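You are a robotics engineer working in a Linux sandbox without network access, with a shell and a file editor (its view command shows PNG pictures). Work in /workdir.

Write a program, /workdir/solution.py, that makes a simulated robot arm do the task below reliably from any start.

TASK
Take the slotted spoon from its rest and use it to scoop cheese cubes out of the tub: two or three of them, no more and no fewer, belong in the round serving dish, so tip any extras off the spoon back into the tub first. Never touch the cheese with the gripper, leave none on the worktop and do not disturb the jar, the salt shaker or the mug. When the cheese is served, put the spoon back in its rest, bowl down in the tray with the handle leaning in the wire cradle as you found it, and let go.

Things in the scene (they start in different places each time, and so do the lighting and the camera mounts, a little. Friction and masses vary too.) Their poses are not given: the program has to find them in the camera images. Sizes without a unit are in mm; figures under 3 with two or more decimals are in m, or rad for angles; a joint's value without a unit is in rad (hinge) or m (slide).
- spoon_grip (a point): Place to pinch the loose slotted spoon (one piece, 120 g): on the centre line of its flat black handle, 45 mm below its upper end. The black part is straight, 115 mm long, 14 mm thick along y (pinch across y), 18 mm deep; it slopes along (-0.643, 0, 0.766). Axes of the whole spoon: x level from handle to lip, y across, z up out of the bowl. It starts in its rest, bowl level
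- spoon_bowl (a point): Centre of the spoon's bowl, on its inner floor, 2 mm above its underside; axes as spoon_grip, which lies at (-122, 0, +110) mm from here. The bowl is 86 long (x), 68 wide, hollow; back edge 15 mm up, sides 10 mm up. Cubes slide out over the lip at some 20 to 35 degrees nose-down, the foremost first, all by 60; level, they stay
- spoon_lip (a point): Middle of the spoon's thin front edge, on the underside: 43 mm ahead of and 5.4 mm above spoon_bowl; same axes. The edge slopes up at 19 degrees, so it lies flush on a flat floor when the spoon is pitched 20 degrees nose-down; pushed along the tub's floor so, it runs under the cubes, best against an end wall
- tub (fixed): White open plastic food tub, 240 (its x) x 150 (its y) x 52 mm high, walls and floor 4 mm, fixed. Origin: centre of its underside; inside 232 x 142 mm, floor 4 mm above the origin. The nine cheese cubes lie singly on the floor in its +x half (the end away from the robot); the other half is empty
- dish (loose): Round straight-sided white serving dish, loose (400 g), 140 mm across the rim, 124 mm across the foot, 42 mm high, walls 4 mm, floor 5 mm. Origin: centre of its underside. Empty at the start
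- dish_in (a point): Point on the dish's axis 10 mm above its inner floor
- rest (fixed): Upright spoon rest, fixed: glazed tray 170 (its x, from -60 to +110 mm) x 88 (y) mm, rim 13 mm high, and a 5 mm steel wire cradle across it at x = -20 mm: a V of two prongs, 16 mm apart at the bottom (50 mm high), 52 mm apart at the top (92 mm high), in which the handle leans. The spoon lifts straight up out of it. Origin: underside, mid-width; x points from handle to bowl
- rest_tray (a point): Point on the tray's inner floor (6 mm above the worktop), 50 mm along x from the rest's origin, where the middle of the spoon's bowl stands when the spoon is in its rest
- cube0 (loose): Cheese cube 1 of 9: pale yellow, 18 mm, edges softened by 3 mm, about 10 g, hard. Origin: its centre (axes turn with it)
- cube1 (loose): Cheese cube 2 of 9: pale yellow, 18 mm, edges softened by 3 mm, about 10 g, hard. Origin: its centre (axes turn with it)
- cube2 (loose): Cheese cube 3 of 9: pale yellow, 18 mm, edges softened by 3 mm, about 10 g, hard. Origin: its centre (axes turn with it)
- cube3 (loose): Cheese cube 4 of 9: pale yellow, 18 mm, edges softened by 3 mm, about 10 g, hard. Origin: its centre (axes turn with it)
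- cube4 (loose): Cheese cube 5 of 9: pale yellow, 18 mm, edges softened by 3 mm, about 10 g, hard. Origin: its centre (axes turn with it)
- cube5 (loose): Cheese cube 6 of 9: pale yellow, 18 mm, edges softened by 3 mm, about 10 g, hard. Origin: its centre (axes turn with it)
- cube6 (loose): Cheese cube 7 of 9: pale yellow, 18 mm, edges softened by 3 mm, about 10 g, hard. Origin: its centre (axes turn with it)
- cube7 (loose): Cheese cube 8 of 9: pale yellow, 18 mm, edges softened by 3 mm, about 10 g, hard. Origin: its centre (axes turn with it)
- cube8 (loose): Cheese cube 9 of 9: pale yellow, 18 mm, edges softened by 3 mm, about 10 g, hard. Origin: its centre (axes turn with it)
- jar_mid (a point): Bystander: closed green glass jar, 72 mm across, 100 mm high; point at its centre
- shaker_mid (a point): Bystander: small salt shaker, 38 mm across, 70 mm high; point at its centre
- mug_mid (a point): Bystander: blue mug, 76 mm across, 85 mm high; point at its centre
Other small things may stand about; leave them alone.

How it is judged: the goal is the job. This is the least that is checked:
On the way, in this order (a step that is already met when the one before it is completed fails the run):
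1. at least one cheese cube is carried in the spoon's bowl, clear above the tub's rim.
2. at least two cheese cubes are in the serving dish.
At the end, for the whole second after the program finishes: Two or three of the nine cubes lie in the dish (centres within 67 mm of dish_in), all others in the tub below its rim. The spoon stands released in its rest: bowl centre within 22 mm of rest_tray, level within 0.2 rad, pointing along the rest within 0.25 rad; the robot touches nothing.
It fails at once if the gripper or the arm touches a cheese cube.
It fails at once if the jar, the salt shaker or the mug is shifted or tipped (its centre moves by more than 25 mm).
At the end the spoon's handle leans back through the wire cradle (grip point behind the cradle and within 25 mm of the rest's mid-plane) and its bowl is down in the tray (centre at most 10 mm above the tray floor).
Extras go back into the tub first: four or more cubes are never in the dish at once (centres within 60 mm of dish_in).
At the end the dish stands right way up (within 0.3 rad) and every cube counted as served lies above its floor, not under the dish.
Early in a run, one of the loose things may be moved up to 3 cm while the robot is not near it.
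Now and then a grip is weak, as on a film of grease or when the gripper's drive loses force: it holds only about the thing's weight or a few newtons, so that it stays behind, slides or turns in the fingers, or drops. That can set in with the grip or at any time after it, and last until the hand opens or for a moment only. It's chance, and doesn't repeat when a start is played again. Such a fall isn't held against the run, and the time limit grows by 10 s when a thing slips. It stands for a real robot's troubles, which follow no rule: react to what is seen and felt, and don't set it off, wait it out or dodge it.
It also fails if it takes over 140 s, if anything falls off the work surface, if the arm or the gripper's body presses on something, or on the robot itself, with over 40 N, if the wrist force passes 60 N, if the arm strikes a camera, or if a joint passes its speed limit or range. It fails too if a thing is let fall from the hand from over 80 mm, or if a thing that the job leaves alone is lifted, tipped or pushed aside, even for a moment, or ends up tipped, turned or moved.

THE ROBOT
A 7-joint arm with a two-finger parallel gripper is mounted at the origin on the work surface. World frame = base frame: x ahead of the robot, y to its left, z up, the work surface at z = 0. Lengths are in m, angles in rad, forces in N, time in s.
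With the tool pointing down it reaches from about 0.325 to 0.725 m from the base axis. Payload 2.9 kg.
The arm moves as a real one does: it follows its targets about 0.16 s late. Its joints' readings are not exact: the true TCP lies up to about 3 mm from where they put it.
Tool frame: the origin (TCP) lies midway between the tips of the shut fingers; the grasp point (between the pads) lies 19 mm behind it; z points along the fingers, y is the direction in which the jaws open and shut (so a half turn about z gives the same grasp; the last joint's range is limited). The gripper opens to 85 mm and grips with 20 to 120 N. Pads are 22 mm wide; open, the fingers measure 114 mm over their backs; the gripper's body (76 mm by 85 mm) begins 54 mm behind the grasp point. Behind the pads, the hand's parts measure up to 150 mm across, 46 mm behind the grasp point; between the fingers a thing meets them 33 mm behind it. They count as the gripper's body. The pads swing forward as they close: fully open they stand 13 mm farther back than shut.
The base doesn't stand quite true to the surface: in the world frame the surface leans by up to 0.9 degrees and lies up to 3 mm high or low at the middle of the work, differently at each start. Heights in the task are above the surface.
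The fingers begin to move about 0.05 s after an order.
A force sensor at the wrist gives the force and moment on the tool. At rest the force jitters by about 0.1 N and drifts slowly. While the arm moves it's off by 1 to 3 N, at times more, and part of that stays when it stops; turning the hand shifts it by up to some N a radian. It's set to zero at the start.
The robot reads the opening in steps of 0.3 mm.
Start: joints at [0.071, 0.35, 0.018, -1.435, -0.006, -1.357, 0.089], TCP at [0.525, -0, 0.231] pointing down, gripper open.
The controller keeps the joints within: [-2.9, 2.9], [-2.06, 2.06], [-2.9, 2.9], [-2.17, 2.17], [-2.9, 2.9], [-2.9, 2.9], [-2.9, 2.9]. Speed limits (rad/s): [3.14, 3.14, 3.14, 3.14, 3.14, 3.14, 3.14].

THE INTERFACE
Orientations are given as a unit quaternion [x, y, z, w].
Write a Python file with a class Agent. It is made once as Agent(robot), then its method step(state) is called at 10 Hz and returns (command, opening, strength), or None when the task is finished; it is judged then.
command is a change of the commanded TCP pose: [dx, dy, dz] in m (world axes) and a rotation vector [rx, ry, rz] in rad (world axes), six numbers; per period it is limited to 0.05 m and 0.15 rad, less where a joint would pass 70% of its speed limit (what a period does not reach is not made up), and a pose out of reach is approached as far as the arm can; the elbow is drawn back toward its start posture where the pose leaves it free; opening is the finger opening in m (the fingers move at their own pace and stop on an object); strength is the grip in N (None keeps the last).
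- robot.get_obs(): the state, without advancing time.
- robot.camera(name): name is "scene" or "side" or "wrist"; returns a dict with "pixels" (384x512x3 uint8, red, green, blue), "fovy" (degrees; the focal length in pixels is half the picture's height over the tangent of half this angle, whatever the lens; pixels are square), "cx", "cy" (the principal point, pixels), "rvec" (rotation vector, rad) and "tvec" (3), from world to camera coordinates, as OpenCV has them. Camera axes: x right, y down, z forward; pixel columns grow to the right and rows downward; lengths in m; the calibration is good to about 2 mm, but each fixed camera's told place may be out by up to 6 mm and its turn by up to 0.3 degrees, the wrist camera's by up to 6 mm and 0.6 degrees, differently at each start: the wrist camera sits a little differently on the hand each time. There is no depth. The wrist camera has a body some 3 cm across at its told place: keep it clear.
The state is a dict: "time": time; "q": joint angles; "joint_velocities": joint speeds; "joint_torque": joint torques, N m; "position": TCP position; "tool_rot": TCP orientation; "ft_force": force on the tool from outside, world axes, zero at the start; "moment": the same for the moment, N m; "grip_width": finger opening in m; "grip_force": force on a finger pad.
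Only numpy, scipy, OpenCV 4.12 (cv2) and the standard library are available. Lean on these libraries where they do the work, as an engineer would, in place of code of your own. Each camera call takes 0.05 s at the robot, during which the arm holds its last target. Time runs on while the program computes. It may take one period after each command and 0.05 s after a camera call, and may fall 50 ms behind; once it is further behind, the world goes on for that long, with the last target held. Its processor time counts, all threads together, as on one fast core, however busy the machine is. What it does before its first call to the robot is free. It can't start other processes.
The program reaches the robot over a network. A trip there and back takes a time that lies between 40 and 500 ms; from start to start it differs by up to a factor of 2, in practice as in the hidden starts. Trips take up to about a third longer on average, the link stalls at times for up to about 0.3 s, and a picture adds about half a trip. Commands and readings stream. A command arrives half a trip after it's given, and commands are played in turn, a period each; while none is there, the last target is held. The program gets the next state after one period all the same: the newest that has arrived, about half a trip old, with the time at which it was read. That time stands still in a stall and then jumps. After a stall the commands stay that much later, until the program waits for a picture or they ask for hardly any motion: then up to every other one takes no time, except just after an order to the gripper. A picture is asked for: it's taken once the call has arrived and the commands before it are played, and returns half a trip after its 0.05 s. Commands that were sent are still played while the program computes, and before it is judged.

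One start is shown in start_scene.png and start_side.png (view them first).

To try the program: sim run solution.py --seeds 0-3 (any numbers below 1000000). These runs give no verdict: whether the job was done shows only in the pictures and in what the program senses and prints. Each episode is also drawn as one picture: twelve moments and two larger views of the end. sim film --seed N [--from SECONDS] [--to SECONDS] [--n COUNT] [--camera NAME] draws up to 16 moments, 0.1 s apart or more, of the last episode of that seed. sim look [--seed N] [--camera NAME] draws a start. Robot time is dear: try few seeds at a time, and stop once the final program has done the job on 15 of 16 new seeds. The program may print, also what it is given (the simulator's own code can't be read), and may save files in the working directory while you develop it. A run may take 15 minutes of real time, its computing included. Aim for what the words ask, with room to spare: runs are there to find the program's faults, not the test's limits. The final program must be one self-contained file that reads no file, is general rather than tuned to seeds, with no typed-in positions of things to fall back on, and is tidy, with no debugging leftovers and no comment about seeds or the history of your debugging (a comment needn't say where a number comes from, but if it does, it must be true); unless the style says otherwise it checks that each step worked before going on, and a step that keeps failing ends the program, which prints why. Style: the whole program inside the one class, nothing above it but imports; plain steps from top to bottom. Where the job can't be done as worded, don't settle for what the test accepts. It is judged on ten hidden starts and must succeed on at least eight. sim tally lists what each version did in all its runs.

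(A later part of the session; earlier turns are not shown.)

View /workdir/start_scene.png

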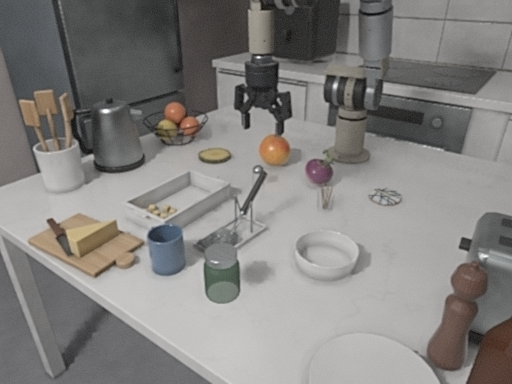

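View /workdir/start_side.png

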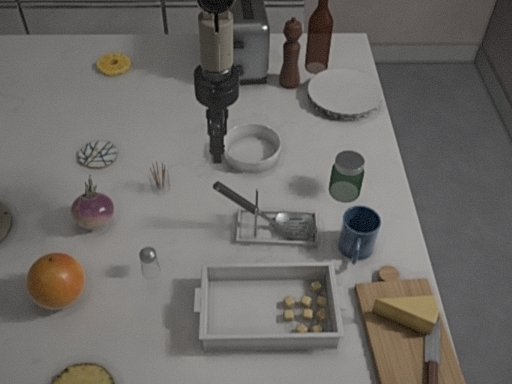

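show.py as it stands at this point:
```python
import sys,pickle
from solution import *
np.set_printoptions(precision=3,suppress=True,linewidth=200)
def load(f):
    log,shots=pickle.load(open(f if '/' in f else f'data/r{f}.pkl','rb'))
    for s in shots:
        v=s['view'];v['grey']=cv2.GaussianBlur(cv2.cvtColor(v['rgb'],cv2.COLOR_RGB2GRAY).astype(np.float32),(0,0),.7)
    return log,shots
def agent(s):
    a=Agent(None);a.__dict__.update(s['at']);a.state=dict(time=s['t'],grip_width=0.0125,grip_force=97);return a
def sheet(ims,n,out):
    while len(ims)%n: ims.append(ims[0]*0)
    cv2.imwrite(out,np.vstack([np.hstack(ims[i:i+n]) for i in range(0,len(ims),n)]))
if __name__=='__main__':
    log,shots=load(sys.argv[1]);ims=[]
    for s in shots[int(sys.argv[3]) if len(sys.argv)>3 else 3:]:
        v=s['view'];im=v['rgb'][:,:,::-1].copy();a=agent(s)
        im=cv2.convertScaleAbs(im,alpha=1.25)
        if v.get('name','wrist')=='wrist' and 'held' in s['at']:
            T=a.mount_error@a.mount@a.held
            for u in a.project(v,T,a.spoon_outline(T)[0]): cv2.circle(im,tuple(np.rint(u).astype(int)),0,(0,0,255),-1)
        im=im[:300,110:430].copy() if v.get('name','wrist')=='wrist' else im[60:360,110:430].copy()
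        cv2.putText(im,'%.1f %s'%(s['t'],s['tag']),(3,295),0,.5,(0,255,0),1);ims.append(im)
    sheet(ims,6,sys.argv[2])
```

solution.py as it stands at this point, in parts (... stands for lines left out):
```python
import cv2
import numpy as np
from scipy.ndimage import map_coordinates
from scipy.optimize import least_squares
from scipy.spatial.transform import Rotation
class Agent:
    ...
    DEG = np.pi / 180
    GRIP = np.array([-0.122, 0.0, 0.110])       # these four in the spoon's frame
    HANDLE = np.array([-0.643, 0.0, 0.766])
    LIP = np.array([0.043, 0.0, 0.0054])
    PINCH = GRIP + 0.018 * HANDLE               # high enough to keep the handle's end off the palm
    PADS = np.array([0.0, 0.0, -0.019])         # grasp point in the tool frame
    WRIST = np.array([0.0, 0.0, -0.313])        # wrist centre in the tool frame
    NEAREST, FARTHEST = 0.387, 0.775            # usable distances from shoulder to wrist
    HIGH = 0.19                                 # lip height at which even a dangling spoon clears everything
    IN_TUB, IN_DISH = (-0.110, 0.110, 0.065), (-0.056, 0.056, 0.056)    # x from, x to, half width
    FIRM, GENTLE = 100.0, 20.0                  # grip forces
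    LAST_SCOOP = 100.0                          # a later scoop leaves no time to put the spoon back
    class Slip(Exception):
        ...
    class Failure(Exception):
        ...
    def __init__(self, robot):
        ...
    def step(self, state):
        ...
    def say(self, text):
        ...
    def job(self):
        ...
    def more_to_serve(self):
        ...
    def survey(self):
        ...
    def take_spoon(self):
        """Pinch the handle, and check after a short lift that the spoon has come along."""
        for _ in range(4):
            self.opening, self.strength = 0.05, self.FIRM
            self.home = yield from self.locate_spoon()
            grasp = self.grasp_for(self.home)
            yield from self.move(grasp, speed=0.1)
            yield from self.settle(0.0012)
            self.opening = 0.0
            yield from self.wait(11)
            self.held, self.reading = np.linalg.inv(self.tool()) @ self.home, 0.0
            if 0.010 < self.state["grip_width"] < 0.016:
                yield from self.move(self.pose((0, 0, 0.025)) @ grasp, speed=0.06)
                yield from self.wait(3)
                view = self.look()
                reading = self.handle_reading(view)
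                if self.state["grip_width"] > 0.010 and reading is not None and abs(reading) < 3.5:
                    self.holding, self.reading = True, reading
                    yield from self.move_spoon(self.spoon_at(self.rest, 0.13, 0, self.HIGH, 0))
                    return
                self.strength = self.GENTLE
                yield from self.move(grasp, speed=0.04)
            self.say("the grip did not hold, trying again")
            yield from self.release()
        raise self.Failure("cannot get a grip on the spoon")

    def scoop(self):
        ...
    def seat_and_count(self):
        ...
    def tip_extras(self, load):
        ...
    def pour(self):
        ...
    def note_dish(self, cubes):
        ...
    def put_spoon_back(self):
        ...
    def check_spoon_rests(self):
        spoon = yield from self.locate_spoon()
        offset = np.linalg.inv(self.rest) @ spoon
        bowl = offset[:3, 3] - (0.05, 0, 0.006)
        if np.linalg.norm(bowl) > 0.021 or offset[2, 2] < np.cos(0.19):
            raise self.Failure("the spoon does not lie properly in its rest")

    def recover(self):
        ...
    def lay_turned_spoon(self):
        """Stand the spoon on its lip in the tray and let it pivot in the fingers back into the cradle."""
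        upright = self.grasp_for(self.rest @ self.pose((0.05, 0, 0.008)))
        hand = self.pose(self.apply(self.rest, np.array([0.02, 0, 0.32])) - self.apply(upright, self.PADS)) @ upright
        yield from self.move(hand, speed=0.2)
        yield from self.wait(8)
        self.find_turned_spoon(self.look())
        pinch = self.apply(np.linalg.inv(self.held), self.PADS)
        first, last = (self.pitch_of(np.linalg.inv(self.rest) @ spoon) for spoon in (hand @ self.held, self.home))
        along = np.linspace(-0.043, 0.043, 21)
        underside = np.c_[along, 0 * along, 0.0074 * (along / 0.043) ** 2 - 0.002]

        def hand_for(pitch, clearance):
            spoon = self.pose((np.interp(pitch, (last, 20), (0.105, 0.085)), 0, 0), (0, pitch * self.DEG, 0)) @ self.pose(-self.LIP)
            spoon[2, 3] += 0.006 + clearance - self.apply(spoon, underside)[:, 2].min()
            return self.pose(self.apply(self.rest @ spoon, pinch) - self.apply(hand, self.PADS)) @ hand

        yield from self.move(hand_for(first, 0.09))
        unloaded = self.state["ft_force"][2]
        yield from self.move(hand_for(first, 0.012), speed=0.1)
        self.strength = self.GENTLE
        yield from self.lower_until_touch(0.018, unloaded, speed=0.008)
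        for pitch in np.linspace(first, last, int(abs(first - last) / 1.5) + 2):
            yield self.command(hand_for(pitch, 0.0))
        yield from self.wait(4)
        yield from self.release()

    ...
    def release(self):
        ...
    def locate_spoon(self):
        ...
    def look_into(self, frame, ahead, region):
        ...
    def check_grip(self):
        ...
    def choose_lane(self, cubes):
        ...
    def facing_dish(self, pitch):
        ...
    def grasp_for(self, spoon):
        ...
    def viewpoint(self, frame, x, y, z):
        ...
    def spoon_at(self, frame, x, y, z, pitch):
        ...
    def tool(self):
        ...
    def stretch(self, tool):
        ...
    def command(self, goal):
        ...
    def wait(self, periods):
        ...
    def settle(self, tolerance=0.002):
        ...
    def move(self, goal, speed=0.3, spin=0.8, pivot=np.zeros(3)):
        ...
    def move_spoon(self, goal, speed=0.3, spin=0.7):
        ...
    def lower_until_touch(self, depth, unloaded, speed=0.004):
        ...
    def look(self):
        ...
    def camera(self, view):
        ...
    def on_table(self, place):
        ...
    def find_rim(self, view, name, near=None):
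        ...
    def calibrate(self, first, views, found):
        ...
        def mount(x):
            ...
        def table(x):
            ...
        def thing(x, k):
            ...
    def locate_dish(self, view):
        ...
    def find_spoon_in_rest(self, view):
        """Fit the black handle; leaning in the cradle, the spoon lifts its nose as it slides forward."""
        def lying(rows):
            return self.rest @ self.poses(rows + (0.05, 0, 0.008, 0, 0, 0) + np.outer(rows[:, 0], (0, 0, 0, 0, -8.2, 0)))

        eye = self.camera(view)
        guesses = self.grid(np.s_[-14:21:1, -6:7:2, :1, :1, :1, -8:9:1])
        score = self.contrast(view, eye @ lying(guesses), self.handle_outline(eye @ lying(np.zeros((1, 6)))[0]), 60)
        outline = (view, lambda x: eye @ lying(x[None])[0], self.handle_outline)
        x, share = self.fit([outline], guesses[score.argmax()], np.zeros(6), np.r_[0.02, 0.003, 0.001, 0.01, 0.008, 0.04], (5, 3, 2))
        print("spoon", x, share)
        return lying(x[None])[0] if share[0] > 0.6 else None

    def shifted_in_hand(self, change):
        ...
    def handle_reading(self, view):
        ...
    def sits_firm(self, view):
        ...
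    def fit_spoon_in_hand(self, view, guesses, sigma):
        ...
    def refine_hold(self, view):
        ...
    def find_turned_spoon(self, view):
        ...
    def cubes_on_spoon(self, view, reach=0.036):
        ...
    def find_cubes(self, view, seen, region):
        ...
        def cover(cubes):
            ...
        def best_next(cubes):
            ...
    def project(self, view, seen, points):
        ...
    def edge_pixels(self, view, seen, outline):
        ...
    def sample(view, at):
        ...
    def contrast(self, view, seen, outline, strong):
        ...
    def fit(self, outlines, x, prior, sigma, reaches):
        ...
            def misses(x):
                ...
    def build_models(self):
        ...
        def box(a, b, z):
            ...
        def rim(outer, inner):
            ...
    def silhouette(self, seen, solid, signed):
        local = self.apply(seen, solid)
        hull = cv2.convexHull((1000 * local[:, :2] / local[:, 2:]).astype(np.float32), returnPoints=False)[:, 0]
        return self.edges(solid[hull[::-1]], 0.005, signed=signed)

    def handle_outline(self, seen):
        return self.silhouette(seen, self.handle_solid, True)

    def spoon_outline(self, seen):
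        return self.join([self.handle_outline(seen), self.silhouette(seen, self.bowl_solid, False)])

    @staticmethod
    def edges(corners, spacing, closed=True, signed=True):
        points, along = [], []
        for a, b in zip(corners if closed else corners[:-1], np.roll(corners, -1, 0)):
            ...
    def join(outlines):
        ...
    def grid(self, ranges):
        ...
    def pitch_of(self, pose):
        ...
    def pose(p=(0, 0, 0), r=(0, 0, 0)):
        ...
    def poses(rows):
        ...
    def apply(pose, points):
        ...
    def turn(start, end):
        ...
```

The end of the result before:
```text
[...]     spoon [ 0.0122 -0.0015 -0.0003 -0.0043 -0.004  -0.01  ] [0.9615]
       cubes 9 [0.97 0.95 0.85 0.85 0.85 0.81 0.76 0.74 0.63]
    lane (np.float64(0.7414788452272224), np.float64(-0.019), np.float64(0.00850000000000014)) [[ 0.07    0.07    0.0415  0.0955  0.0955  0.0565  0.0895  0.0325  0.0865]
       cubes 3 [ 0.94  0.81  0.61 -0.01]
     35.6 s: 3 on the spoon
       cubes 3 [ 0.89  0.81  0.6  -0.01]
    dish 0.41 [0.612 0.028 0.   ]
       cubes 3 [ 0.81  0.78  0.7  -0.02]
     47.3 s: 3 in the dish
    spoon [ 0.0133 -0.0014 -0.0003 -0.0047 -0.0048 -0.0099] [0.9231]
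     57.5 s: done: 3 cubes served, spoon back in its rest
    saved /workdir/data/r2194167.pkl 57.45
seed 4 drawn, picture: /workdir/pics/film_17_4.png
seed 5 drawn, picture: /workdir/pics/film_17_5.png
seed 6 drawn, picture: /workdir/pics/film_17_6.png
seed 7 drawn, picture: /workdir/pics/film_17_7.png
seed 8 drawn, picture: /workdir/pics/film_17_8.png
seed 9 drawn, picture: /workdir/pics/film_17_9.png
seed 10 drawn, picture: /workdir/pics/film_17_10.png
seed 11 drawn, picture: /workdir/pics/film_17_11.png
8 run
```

```bash
cd /workdir; python3 - <<'E'
from show import *
ims=[]
for f in ('2193959','2194095','2194167'):
    log,shots=load(f);a=agent(shots[-1]);print(f)
    for s in log:
        if s['held'] is None: continue
        e=np.linalg.norm(s['ft_force'])
        if (e>2.5 and not 22<s['time']<33) or (f=='2193959' and 47.5<s['time']<51.5):
            a.state=s;lip=lambda T:a.apply(np.linalg.inv(a.rest)@T@s['held'],a.LIP)*1000
            print('%.2f'%s['time'],lip(s['target']).round(1),lip(a.tool()).round(1),s['ft_force'].round(1),round(s['grip_width'],4),round(s['grip_force']))
    for s in (shots[4],shots[5],shots[-2],shots[-1]): ims.append(cv2.resize(s['view']['rgb'][:290,170:370,::-1],None,fx=2,fy=2,interpolation=cv2.INTER_CUBIC))
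sheet(ims,4,'a.png')
E
sim film --seed 8 --from 47 --to 52 --n 12 --camera wrist
```

View /workdir/a.png

```text
2193959
13.03 [102.4  -2.7  18.1] [103.1  -1.8  17. ] [-6.3  2.9  7.7] 0.0125 98
13.16 [102.4  -2.7  21.7] [103.1  -1.9  17. ] [-7.4  3.4  8.6] 0.0125 98
13.26 [102.4  -2.7  26.6] [103.1  -1.9  17. ] [-8.1  3.7  9.2] 0.0125 98
13.34 [102.4  -2.7  31.9] [103.1  -1.9  16.9] [-8.8  4.   9.8] 0.0125 98
13.43 [102.5  -2.7  36.8] [103.1  -1.8  16.9] [-9.5  4.2 10.5] 0.0125 98
13.57 [102.5  -2.8  40.3] [103.1  -1.9  16.8] [-9.8  4.2 10.7] 0.0125 99
13.61 [102.5  -2.8  41.7] [103.   -1.9  16.8] [-4.7  2.5  5.1] 0.0125 98
43.06 [ -4.5  86.  189.2] [-16.7  97.4 192.8] [ 0.7 -1.5 -1.9] 0.0125 103
47.54 [103.1  -2.5  33.9] [103.7  -3.3  70.3] [ 0.3  0.1 -1.1] 0.0125 103
47.65 [103.1  -2.4  29.6] [103.6  -3.1  65.1] [ 0.7  0.2 -1. ] 0.0125 103
47.73 [103.1  -2.4  26.3] [103.4  -2.9  60.8] [-0.1 -0.  -1.2] 0.0125 103
47.82 [103.1  -2.4  24.1] [103.3  -2.7  55.4] [ 0.4 -0.  -1.3] 0.0125 103
47.94 [103.1  -2.4  23.3] [103.2  -2.6  48. ] [ 0.6  0.6 -1.2] 0.0125 103
47.98 [103.1  -2.4  22.9] [103.2  -2.5  45.6] [ 0.1  0.5 -1.2] 0.0125 103
48.12 [103.1  -2.4  22.5] [103.1  -2.4  37.9] [-0.1  0.2 -1. ] 0.0125 103
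48.25 [103.1  -2.4  22.1] [103.1  -2.4  32.1] [ 0.  -0.1 -0.7] 0.0125 103
48.36 [103.1  -2.4  21.7] [103.1  -2.3  28.1] [ 0.   0.  -1.1] 0.0125 103
48.46 [103.1  -2.4  21.3] [103.   -2.4  25.5] [ 0.2  0.1 -1. ] 0.0125 103
48.55 [103.1  -2.4  20.9] [103.1  -2.4  24.2] [ 0.2  0.2 -0.9] 0.0125 103
48.63 [103.1  -2.4  20.5] [103.1  -2.4  23.5] [ 0.1 -0.1 -1.2] 0.0125 103
48.73 [103.1  -2.4  20.1] [103.2  -2.4  23. ] [ 0. -0. -1.] 0.0125 103
48.84 [103.1  -2.4  19.7] [103.2  -2.2  22.4] [-0.  -0.2 -1.1] 0.0125 103
48.96 [103.1  -2.4  19.3] [103.2  -2.1  22. ] [-0.1 -0.3 -1. ] 0.0125 103
49.03 [103.1  -2.4  18.9] [103.2  -2.1  21.7] [ 0.2 -0.  -1. ] 0.0125 103
49.12 [103.1  -2.4  18.5] [103.2  -2.   21.3] [-0.  -0.  -1.2] 0.0125 103
49.25 [103.1  -2.4  18.1] [103.2  -2.   20.8] [-0.   0.  -1.2] 0.0125 103
49.33 [103.1  -2.4  18.1] [103.3  -2.   20.5] [ 0.1  0.1 -0.9] 0.0125 103
49.42 [103.1  -2.4  18.1] [103.2  -2.1  20. ] [ 0.1  0.4 -1.1] 0.0125 103
49.55 [103.1  -2.4  18.1] [103.1  -2.2  19.5] [ 0.1  0.3 -1.3] 0.0125 103
49.63 [103.1  -2.4  18.1] [103.1  -2.2  19.2] [ 0.2  0.3 -1.1] 0.0125 103
49.72 [103.1  -2.4  18.1] [103.1  -2.3  18.9] [ 0.2  0.5 -1.1] 0.0125 103
49.82 [103.1  -2.4  18.1] [103.1  -2.1  18.5] [ 0.1  0.6 -0.9] 0.0125 103
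49.93 [103.1  -2.4  18.1] [103.1  -1.9  18.2] [-0.1  0.5 -0.9] 0.0125 103
50.01 [103.1  -2.4  18.1] [103.1  -1.8  18.1] [-0.   0.5 -0.9] 0.0125 103
50.14 [103.1  -2.4  18.1] [103.1  -2.   18. ] [ 0.1  0.5 -0.6] 0.0125 103
50.24 [103.1  -2.4  18.1] [103.1  -2.   18. ] [-0.3  0.6 -0.5] 0.0125 103
50.33 [103.1  -2.4  18.1] [103.1  -2.   17.9] [-0.4  0.7 -0.1] 0.0125 103
50.45 [103.1  -2.4  18.1] [103.2  -2.   17.9] [ 0.1  0.4 -0.2] 0.0149 0
50.54 [103.1  -2.4  18.1] [103.4  -2.5  18.1] [-0.   0.2 -0. ] 0.0282 0
50.65 [103.1  -2.4  18.1] [103.3  -2.5  17.9] [ 0.2  0.1 -0.1] 0.0443 0
50.73 [103.1  -2.4  18.1] [103.4  -2.6  18. ] [ 0.3  0.3 -0. ] 0.0499 0
50.84 [103.1  -2.4  18.1] [103.2  -2.5  17.7] [0.5 0.2 0.3] 0.0499 0
50.94 [101.6  -2.4  21. ] [102.9  -2.4  17.3] [ 0.2 -0.1 -0.1] 0.0499 0
51.04 [97.8 -2.3 28.6] [102.9  -2.4  17.4] [0.1 0.  0. ] 0.0499 0
51.15 [92.5 -2.3 39.3] [102.9  -2.3  17.3] [ 0.  -0.1  0.1] 0.0499 0
51.25 [86.3 -2.2 51.6] [102.9  -2.3  17.2] [ 0.1 -0.1 -0.1] 0.0499 0
51.33 [80.1 -2.2 63.9] [102.8  -2.3  17.1] [ 0.2 -0.1  0.1] 0.0499 0
51.45 [74.8 -2.1 74.7] [102.4  -2.6  17.8] [ 0.1 -0.2 -0.4] 0.0499 0
2194095
13.47 [113.3  -1.4  22.3] [113.1  -1.5  20.9] [-2.4 -0.9  2.4] 0.0128 97
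13.55 [113.3  -1.4  25.9] [113.2  -1.6  20.9] [-2.7 -0.9  2.6] 0.0128 97
13.62 [113.3  -1.4  30.8] [113.2  -1.6  20.9] [-3.  -1.   2.9] 0.0128 97
13.75 [113.2  -1.4  36.1] [113.2  -1.5  20.9] [-3.3 -1.1  3.1] 0.0128 97
13.85 [113.2  -1.4  41. ] [113.2  -1.5  20.9] [-3.7 -1.1  3.3] 0.0128 97
13.94 [113.2  -1.4  44.5] [113.2  -1.5  20.9] [-3.9 -1.   3.5] 0.0128 97
14.04 [113.2  -1.4  45.9] [113.2  -1.5  20.9] [-3.4 -1.   2.8] 0.0128 97
36.62 [ 108.8 -399.5  130. ] [  99.  -333.4  137.4] [-2.  -2.3 -1.5] 0.0128 97
40.71 [  84.3 -406.7   32.9] [  94.5 -406.2   34. ] [-0.7 -1.9 -1.6] 0.0128 97
49.88 [109.7  -1.6  73.9] [112.2   1.9  93. ] [-1.5  1.6 -2.2] 0.0128 98
2194167
14.62 [104.2  -2.1  19.3] [104.4  -1.9  17.6] [-3.9  1.6  7.5] 0.0128 98
14.70 [104.2  -2.2  22.9] [104.4  -1.9  17.5] [-4.3  1.9  8.6] 0.0128 98
14.80 [104.2  -2.2  27.8] [104.4  -1.9  17.5] [-5.   2.   9.6] 0.0128 98
14.87 [104.2  -2.3  33.1] [104.4  -1.9  17.5] [-5.3  2.3 10.2] 0.0128 98
14.97 [104.2  -2.3  38. ] [104.4  -1.9  17.4] [-5.8  2.4 11.4] 0.0128 98
15.11 [104.2  -2.3  41.6] [104.3  -1.9  17.3] [-6.6  2.6 12.7] 0.0128 98
15.11 [104.2  -2.3  42.9] [104.3  -1.9  17.3] [-6.6  2.6 12.7] 0.0128 98
15.32 [104.2  -2.3  42.9] [104.3  -2.   17.4] [-3.8  1.7  7.7] 0.0128 98
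33.01 [101.1 378.6  21.6] [100.3 383.8   2.5] [-1.9  0.4  8.5] 0.0128 98
33.17 [100.9 378.7  23.5] [100.9 383.4   3.2] [-1.1  0.2  4.9] 0.0128 98
48.82 [120.  -0. 190.] [ 75.3 100.6 186.3] [-2.3  0.2 -1.3] 0.0125 107
picture: /workdir/pics/part_0_8.png
```

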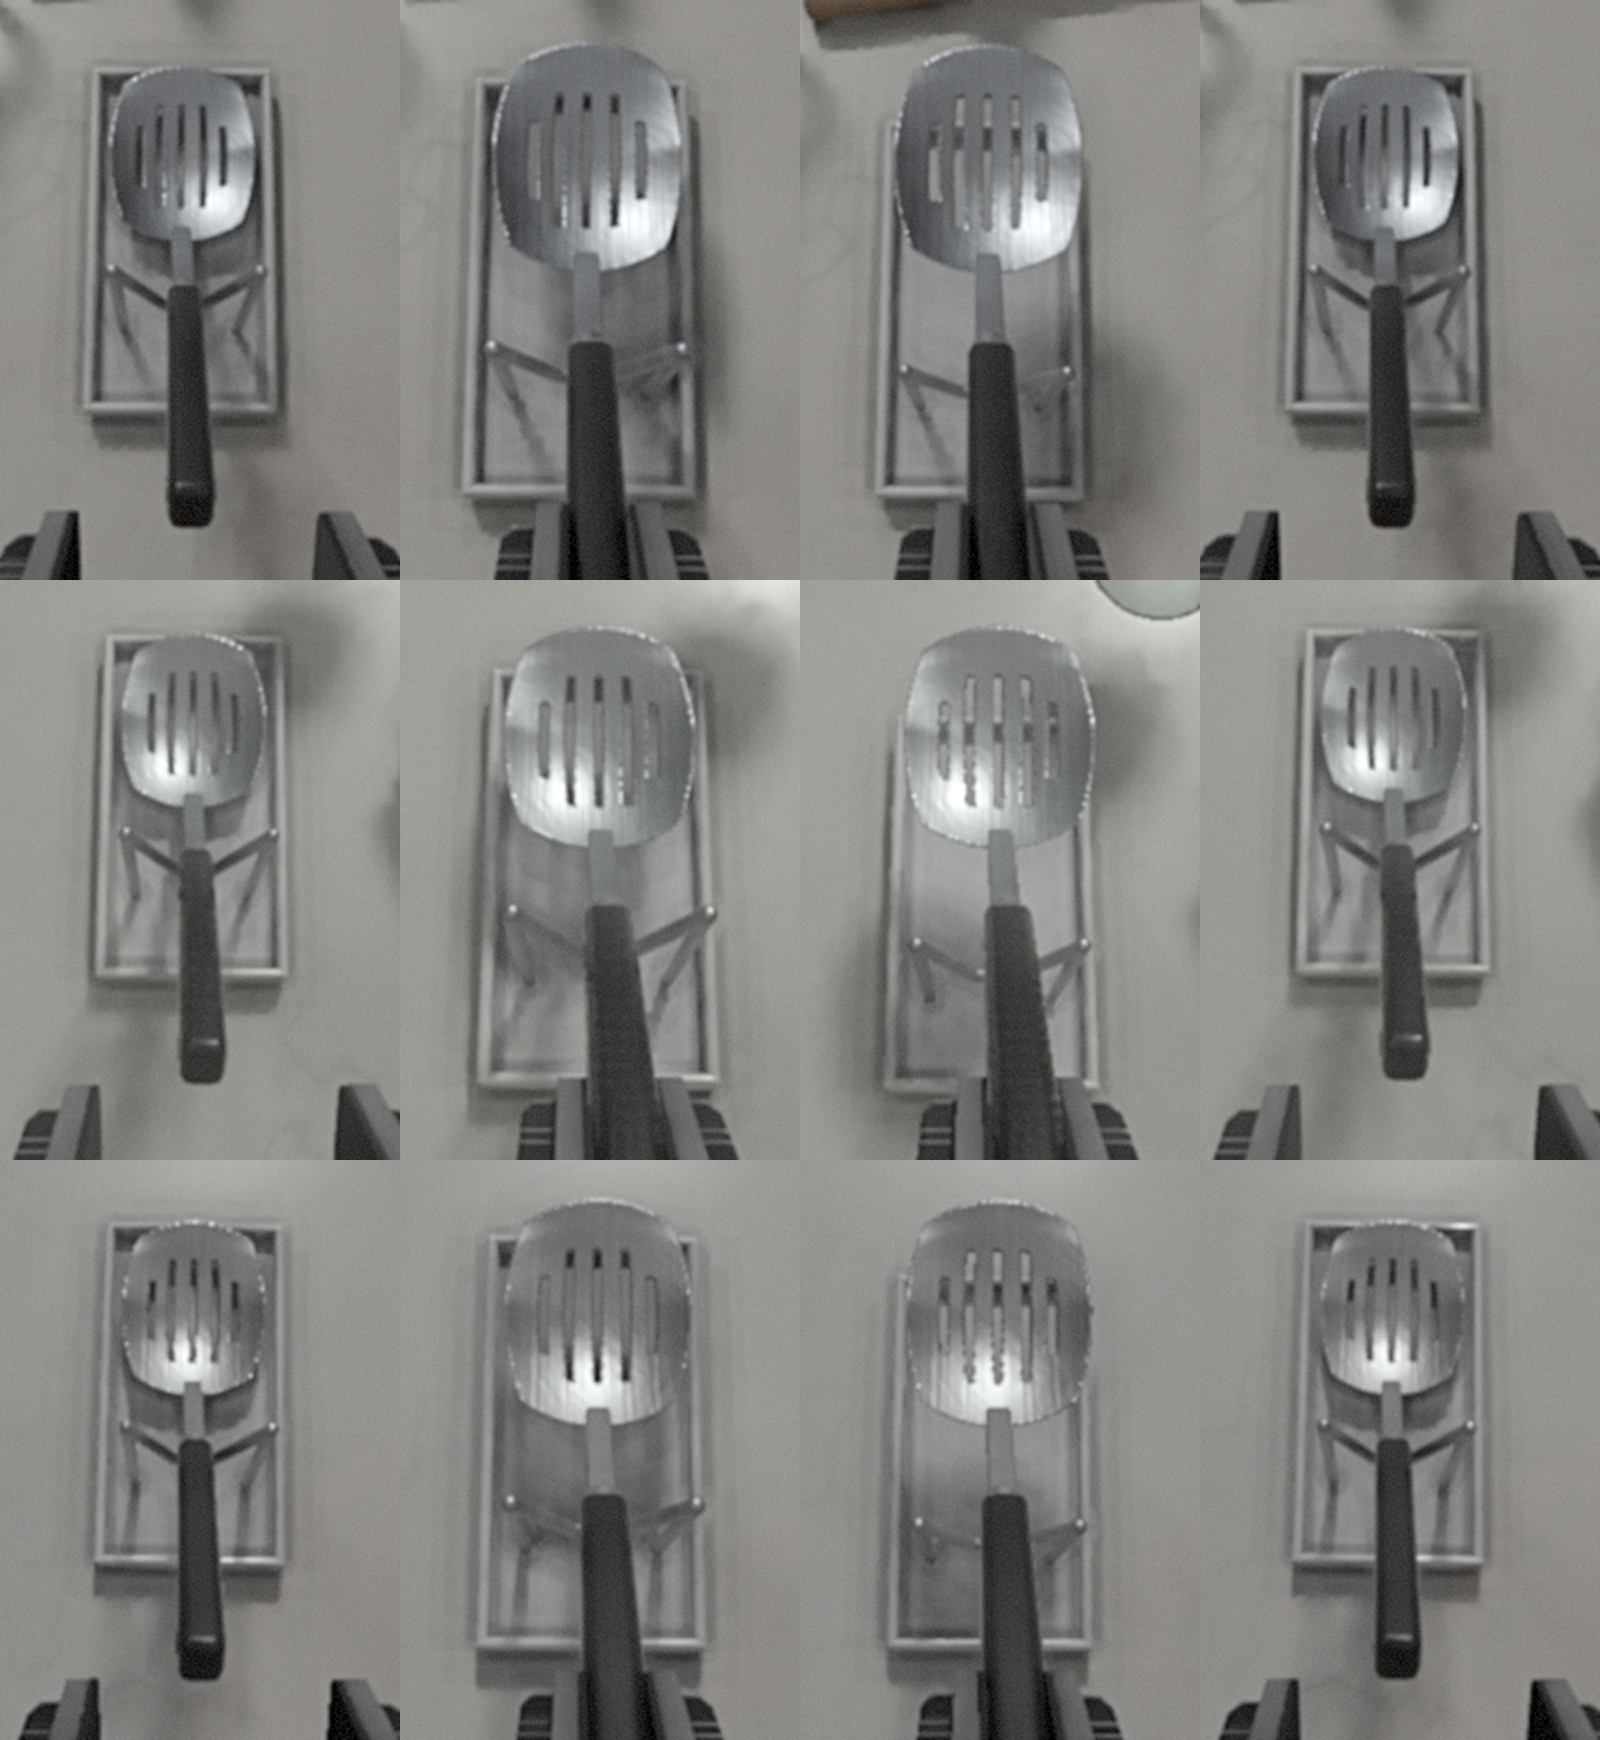

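```bash
cd /workdir; python3 - <<'E'
s=open('solution.py').read()
def rep(a,b):
    global s
    assert s.count(a)==1,(a,s.count(a));s=s.replace(a,b)
rep("""self.handle_outline(eye @ lying(np.zeros((1, 6)))[0]), 60)
        outline = (view, lambda x: eye @ lying(x[None])[0], self.handle_outline)
        x, share = self.fit([outline], guesses""","""self.spoon_outline(eye @ lying(np.zeros((1, 6)))[0]), 50)
        outlines = [(view, lambda x: eye @ lying(x[None])[0], shape) for shape in (self.handle_outline, self.bowl_outline)]
        x, share = self.fit(outlines, guesses""")
rep("0.01, 0.008, 0.04], (5, 3, 2))","0.02, 0.02, 0.04], (4, 3, 2))")
rep("np.s_[-14:21:1, -6:7:2, :1, :1, :1, -8:9:1]","np.s_[-14:21:1.5, -6:7:2, :1, :1, -2:3:1, -8:9:1]")
rep("""    def spoon_outline(self, seen):
        return self.join([self.handle_outline(seen), self.silhouette(seen, self.bowl_solid, False)])""","""    def bowl_outline(self, seen):
        return self.silhouette(seen, self.bowl_solid, False)

    def spoon_outline(self, seen):
        return self.join([self.handle_outline(seen), self.bowl_outline(seen)])""")
rep('"""Fit the black handle; leaning','"""Fit the outline; leaning')
open('solution.py','w').write(s)
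E
cat > off4.py <<'E'
from show import *
import glob,time
for f in sorted(glob.glob('data/r219*.pkl')):
    log,shots=load(f);print(f)
    for s in shots:
        if s['tag']=='locate_spoon': t=time.process_time();agent(s).find_spoon_in_rest(s['view'])
print(time.process_time()-t)
E
OMP_NUM_THREADS=1 python3 off4.py
```

```text
data/r2190468.pkl
spoon [ 0.014 -0.001 -0.    -0.001 -0.012 -0.013] [0.981 0.804]
spoon [ 0.015 -0.002 -0.    -0.004 -0.007 -0.014] [0.944 0.875]
data/r2190476.pkl
spoon [ 0.015 -0.001 -0.    -0.002  0.003 -0.007] [0.982 0.679]
spoon [ 0.015  0.    -0.    -0.012  0.    -0.05 ] [0.196 0.5  ]
spoon [-0.014 -0.005  0.    -0.031  0.02  -0.096] [0.411 0.304]
spoon [ 0.015  0.001 -0.    -0.002 -0.001 -0.019] [0.214 0.464]
data/r2190515.pkl
spoon [ 0.015 -0.002 -0.    -0.008 -0.02   0.002] [0.962 0.607]
spoon [0.02  0.005 0.    0.014 0.012 0.08 ] [0.071 0.357]
spoon [ 0.001  0.006  0.    -0.028  0.02  -0.114] [0.339 0.214]
spoon [ 0.02   0.006 -0.    -0.014  0.008 -0.103] [0.089 0.411]
data/r2190562.pkl
spoon [ 0.014 -0.001 -0.    -0.013 -0.015 -0.001] [0.889 0.661]
spoon [ 0.015 -0.001 -0.    -0.007 -0.013 -0.001] [0.907 0.661]
data/r2193057.pkl
spoon [ 0.015 -0.001 -0.    -0.006 -0.007  0.003] [0.964 0.625]
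spoon [ 0.015 -0.001 -0.    -0.008 -0.006  0.005] [0.964 0.679]
data/r2193090.pkl
spoon [ 0.015 -0.002 -0.    -0.003 -0.001 -0.011] [0.964 0.696]
spoon [ 0.015 -0.002 -0.    -0.004  0.    -0.016] [0.982 0.75 ]
data/r2193112.pkl
spoon [ 0.015 -0.001  0.    -0.012 -0.005  0.003] [0.929 0.75 ]
spoon [ 0.015 -0.001 -0.    -0.012 -0.008  0.006] [0.963 0.804]
data/r2193139.pkl
spoon [ 0.015 -0.001 -0.    -0.001  0.004 -0.008] [0.982 0.768]
spoon [ 0.015 -0.001 -0.    -0.005  0.004 -0.004] [0.964 0.732]
data/r2193959.pkl
spoon [ 0.014 -0.003 -0.    -0.006 -0.023 -0.002] [0.94 0.75]
spoon [ 0.013 -0.003 -0.    -0.009 -0.021 -0.009] [0.902 0.768]
data/r2194011.pkl
spoon [ 0.015 -0.002 -0.001 -0.01   0.004 -0.003] [0.929 0.607]
spoon [ 0.015 -0.002 -0.    -0.011  0.003 -0.001] [0.929 0.625]
data/r2194095.pkl
spoon [ 0.013 -0.002 -0.001 -0.019  0.004  0.001] [0.911 0.768]
spoon [ 0.014 -0.001 -0.001 -0.016  0.004  0.002] [0.893 0.696]
data/r2194167.pkl
spoon [ 0.014 -0.001 -0.    -0.009 -0.009 -0.001] [0.962 0.679]
spoon [ 0.014 -0.001 -0.    -0.009 -0.011 -0.006] [0.962 0.661]
0.32220877800000025
```

```bash
cd /workdir; python3 - <<'E'
s=open('solution.py').read()
def rep(a,b):
    global s
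    assert s.count(a)==1,(a,s.count(a));s=s.replace(a,b)
rep("""            self.opening, self.strength = 0.05, self.FIRM
""","""            self.opening, self.strength = 0.05, self.GENTLE
""")
rep("""            yield from self.wait(11)
""","""            yield from self.wait(8)
            self.strength = self.FIRM
            yield from self.wait(3)
""")
open('solution.py','w').write(s)
E
cat > inj.py <<'E'
class Inj(Agent):
    # CFG=(lane or None, step name, delay, opening, duration)
    def choose_lane(s,c):
        r=super().choose_lane(c)
        if CFG[0] is not None and not hasattr(s,'once'): s.once=1;return CFG[0],min(r[1],0.005)
        return r
    def step(s,st):
        r=super().step(st)
        if r is None or CFG[1] is None: return r
        g=s.steps;names=[]
        while g is not None: names.append(g.gi_code.co_name);g=g.gi_yieldfrom
        if CFG[1] in names and not hasattr(s,'n'): s.n=0
        if hasattr(s,'n'):
            s.n+=1
            if r[1]>0: s.n=10**6
            if CFG[2]*10<s.n<=(CFG[2]+CFG[4])*10:
                if s.n==int(CFG[2]*10)+1: print('INJECT',st['time'])
                return r[0],CFG[3],20
        return r
Agent=Inj
E
mk(){ (cat solution.py hook.py; echo "CFG=$1"; cat inj.py) > dev.py; }; declare -f mk > mk.sh
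mk "(0.0,'put_spoon_back',0.5,0.0137,99)"; sim run dev.py --seeds 12-13 | grep -v -E "^ +(\[|tub|rest|cal|lane)" | cut -c1-220
```

```text
seed 12: ran (65.77 s, 1.42 s of it while the program computed)
  peaks (forces smoothed over 0.04 s; joint_speed as a share of its limit): {'wrist_N': 10.75, 'joint_speed': 0.45}
  printed:
    dish 0.63 [ 0.582 -0.224  0.   ]
    spoon [ 0.0147 -0.0016 -0.0001 -0.0179 -0.0031 -0.0056] [0.9107 0.75  ]
    hand 14.4 -0.9 130 67
    hand 17.4 0.0 113 57
       refit [ 0.1  0.1 -0.  -0.1 -0.2 -0. ] [0.7386]
    hand 17.4 0.3 112 57
       cubes 9 [0.93 0.84 0.82 0.78 0.78 0.77 0.77 0.74 0.74]
    hand 20.5 0.0 123 62
    hand 32.6 0.4 127 62
       cubes 4 [0.99 0.96 0.81 0.73 0.01]
     32.6 s: 4 on the spoon
       cubes 4 [1.   0.95 0.8  0.67 0.  ]
       cubes 4 [1.04 0.87 0.83 0.42 0.01]
       cubes 3 [1.03 0.78 0.64 0.01]
    hand 40.5 0.1 125 62
       cubes 3 [1.04 0.88 0.75 0.01]
     40.5 s: 3 on the spoon
    hand 43.5 0.0 116 60
       cubes 3 [1.04 0.84 0.65 0.01]
    dish 0.42 [ 0.572 -0.222  0.   ]
    hand 52.0 -0.1 115 55
       refit [-0.   0.1 -0.  -0.  -0.1  0. ] [0.7386]
    hand 52.0 0.1 115 55
       cubes 3 [0.86 0.84 0.7  0.01]
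     52.0 s: 3 in the dish
    INJECT 53.2583
    hand 56.3 0.1 126 62
    spoon [ 0.015  -0.0018 -0.     -0.0155 -0.0013 -0.0108] [0.8929 0.7679]
     63.2 s: done: 3 cubes served, spoon back in its rest
    saved /workdir/data/r2196175.pkl 63.1833
seed 13: ran (55.28 s, 1.35 s of it while the program computed)
  peaks (forces smoothed over 0.04 s; joint_speed as a share of its limit): {'wrist_N': 7.75, 'joint_speed': 0.45}
  printed:
    dish 0.63 [ 0.562 -0.234  0.   ]
    spoon [ 0.0159 -0.0013  0.0001 -0.0086  0.0001 -0.0017] [0.9643 0.7679]
    hand 13.5 0.9 125 74
    hand 16.2 0.0 124 75
       refit [ 0.  -0.  -0.  -0.1  1.4 -0. ] [0.8068]
    hand 16.2 -1.4 125 75
       cubes 9 [0.83 0.81 0.8  0.78 0.68 0.67 0.61 0.58 0.58]
    hand 19.1 0.0 124 71
    hand 31.7 0.1 132 81
       cubes 2 [0.95 0.77 0.  ]
     31.7 s: 2 on the spoon
    hand 34.6 0.0 124 73
       cubes 2 [ 0.93  0.6  -0.01]
    dish 0.47 [ 0.564 -0.236  0.   ]
    hand 42.8 -0.1 126 75
       refit [ 0.1 -0.  -0.   0.  -0.   0.1] [0.7614]
    hand 42.8 0.2 124 74
       cubes 2 [ 0.75  0.6  -0.05]
     42.8 s: 2 in the dish
    INJECT 43.975
    hand 47.1 0.3 123 72
    spoon [ 0.0161 -0.0019  0.0001 -0.0107  0.0013 -0.008 ] [0.9464 0.7857]
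     52.8 s: done: 2 cubes served, spoon back in its rest
    saved /workdir/data/r2195918.pkl 52.8167
seed 12 drawn, picture: /workdir/pics/film_19_12.png
seed 13 drawn, picture: /workdir/pics/film_19_13.png
2 run
```

```bash
cd /workdir; python3 show.py 2196175 a.png 7; python3 - <<'E'
from show import *
log,shots=load('2196175')
print([(round(s['time'],1),round(s['grip_width'],4),round(s['grip_force'],1)) for s in log if 53<s['time']<56][::3])
print([(round(s['time'],1),round(s['grip_width'],4),round(s['grip_force'],1),s['ft_force'].round(0)) for s in log if 12<s['time']<14.5][::2])
E
. ./mk.sh; mk "(None,'scoop',3.0,0.0143,99)"; sim run dev.py --seeds 14 | grep -v -E "^ +(\[|tub|rest|cal|lane)" | cut -c1-220
```

View /workdir/a.png

```text
[(53.1, 0.0125, 107.8), (53.4, 0.0125, 107.8), (53.7, 0.0125, 107.8), (54.0, 0.0137, 17.8), (54.3, 0.0137, 17.8), (54.5, 0.0137, 17.8), (54.9, 0.0137, 17.8), (55.2, 0.0137, 17.8), (55.5, 0.0137, 17.8), (55.7, 0.0137, 17.8)]
[(12.0, 0.0499, 0.0, array([-0., -1.,  1.])), (12.3, 0.0499, 0.0, array([-0., -0.,  1.])), (12.5, 0.0499, 0.0, array([-0., -0.,  1.])), (12.7, 0.0499, 0.0, array([-1., -0.,  1.])), (12.9, 0.0499, 0.0, array([-0.,  0.,  1.])), (13.1, 0.0342, 0.0, array([-0.,  0.,  0.])), (13.3, 0.0137, 27.2, array([-1.,  0.,  1.])), (13.5, 0.0137, 27.2, array([-1.,  0.,  1.])), (13.7, 0.0137, 27.2, array([-1.,  0.,  1.])), (13.9, 0.0128, 97.3, array([-2.,  0.,  3.])), (14.1, 0.0128, 97.3, array([-2.,  0.,  3.])), (14.3, 0.0128, 97.3, array([-0., -0., -0.])), (14.4, 0.0128, 97.3, array([-1., -0., -1.]))]
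seed 14: ran (50.27 s, 2.22 s of it while the program computed)
  peaks (forces smoothed over 0.04 s; joint_speed as a share of its limit): {'wrist_N': 1.95, 'joint_speed': 0.38}
  printed:
    dish 0.6 [0.59  0.006 0.   ]
    spoon [ 0.0149 -0.0015 -0.0004 -0.0104 -0.0161 -0.0044] [0.9231 0.8393]
    hand 15.5 -1.3 108 71
    hand 19.4 -0.1 110 71
       refit [ 0.1  0.3 -0.   0.  -0.2  0. ] [0.6897]
    hand 19.4 0.4 108 69
       cubes 9 [0.85 0.82 0.82 0.78 0.71 0.63 0.62 0.59 0.56]
    INJECT 20.6917
    hand 22.4 3.7 158 146
     22.4 s: the spoon has turned in the fingers
       refit [ -0.9   0.3 -19.2   0.2  34.7   0.2] [0.4143]
    dish 0.7 [ 0.612 -0.002  0.   ]
     40.1 s: 0 in the dish
    spoon [ 0.0116 -0.0022  0.0002  0.0148  0.006   0.0807] [0.0909 0.2857]
    spoon [ 0.0106  0.0067  0.0002 -0.025   0.0088 -0.1281] [0.1786 0.3036]
    spoon [ 0.0105 -0.0008  0.0002  0.0197  0.0175  0.1174] [0.1071 0.375 ]
     47.7 s: stopped: the spoon is not to be seen in its rest
    saved /workdir/data/r2197013.pkl 47.7083
seed 14 drawn, picture: /workdir/pics/film_20_14.png
1 run
```

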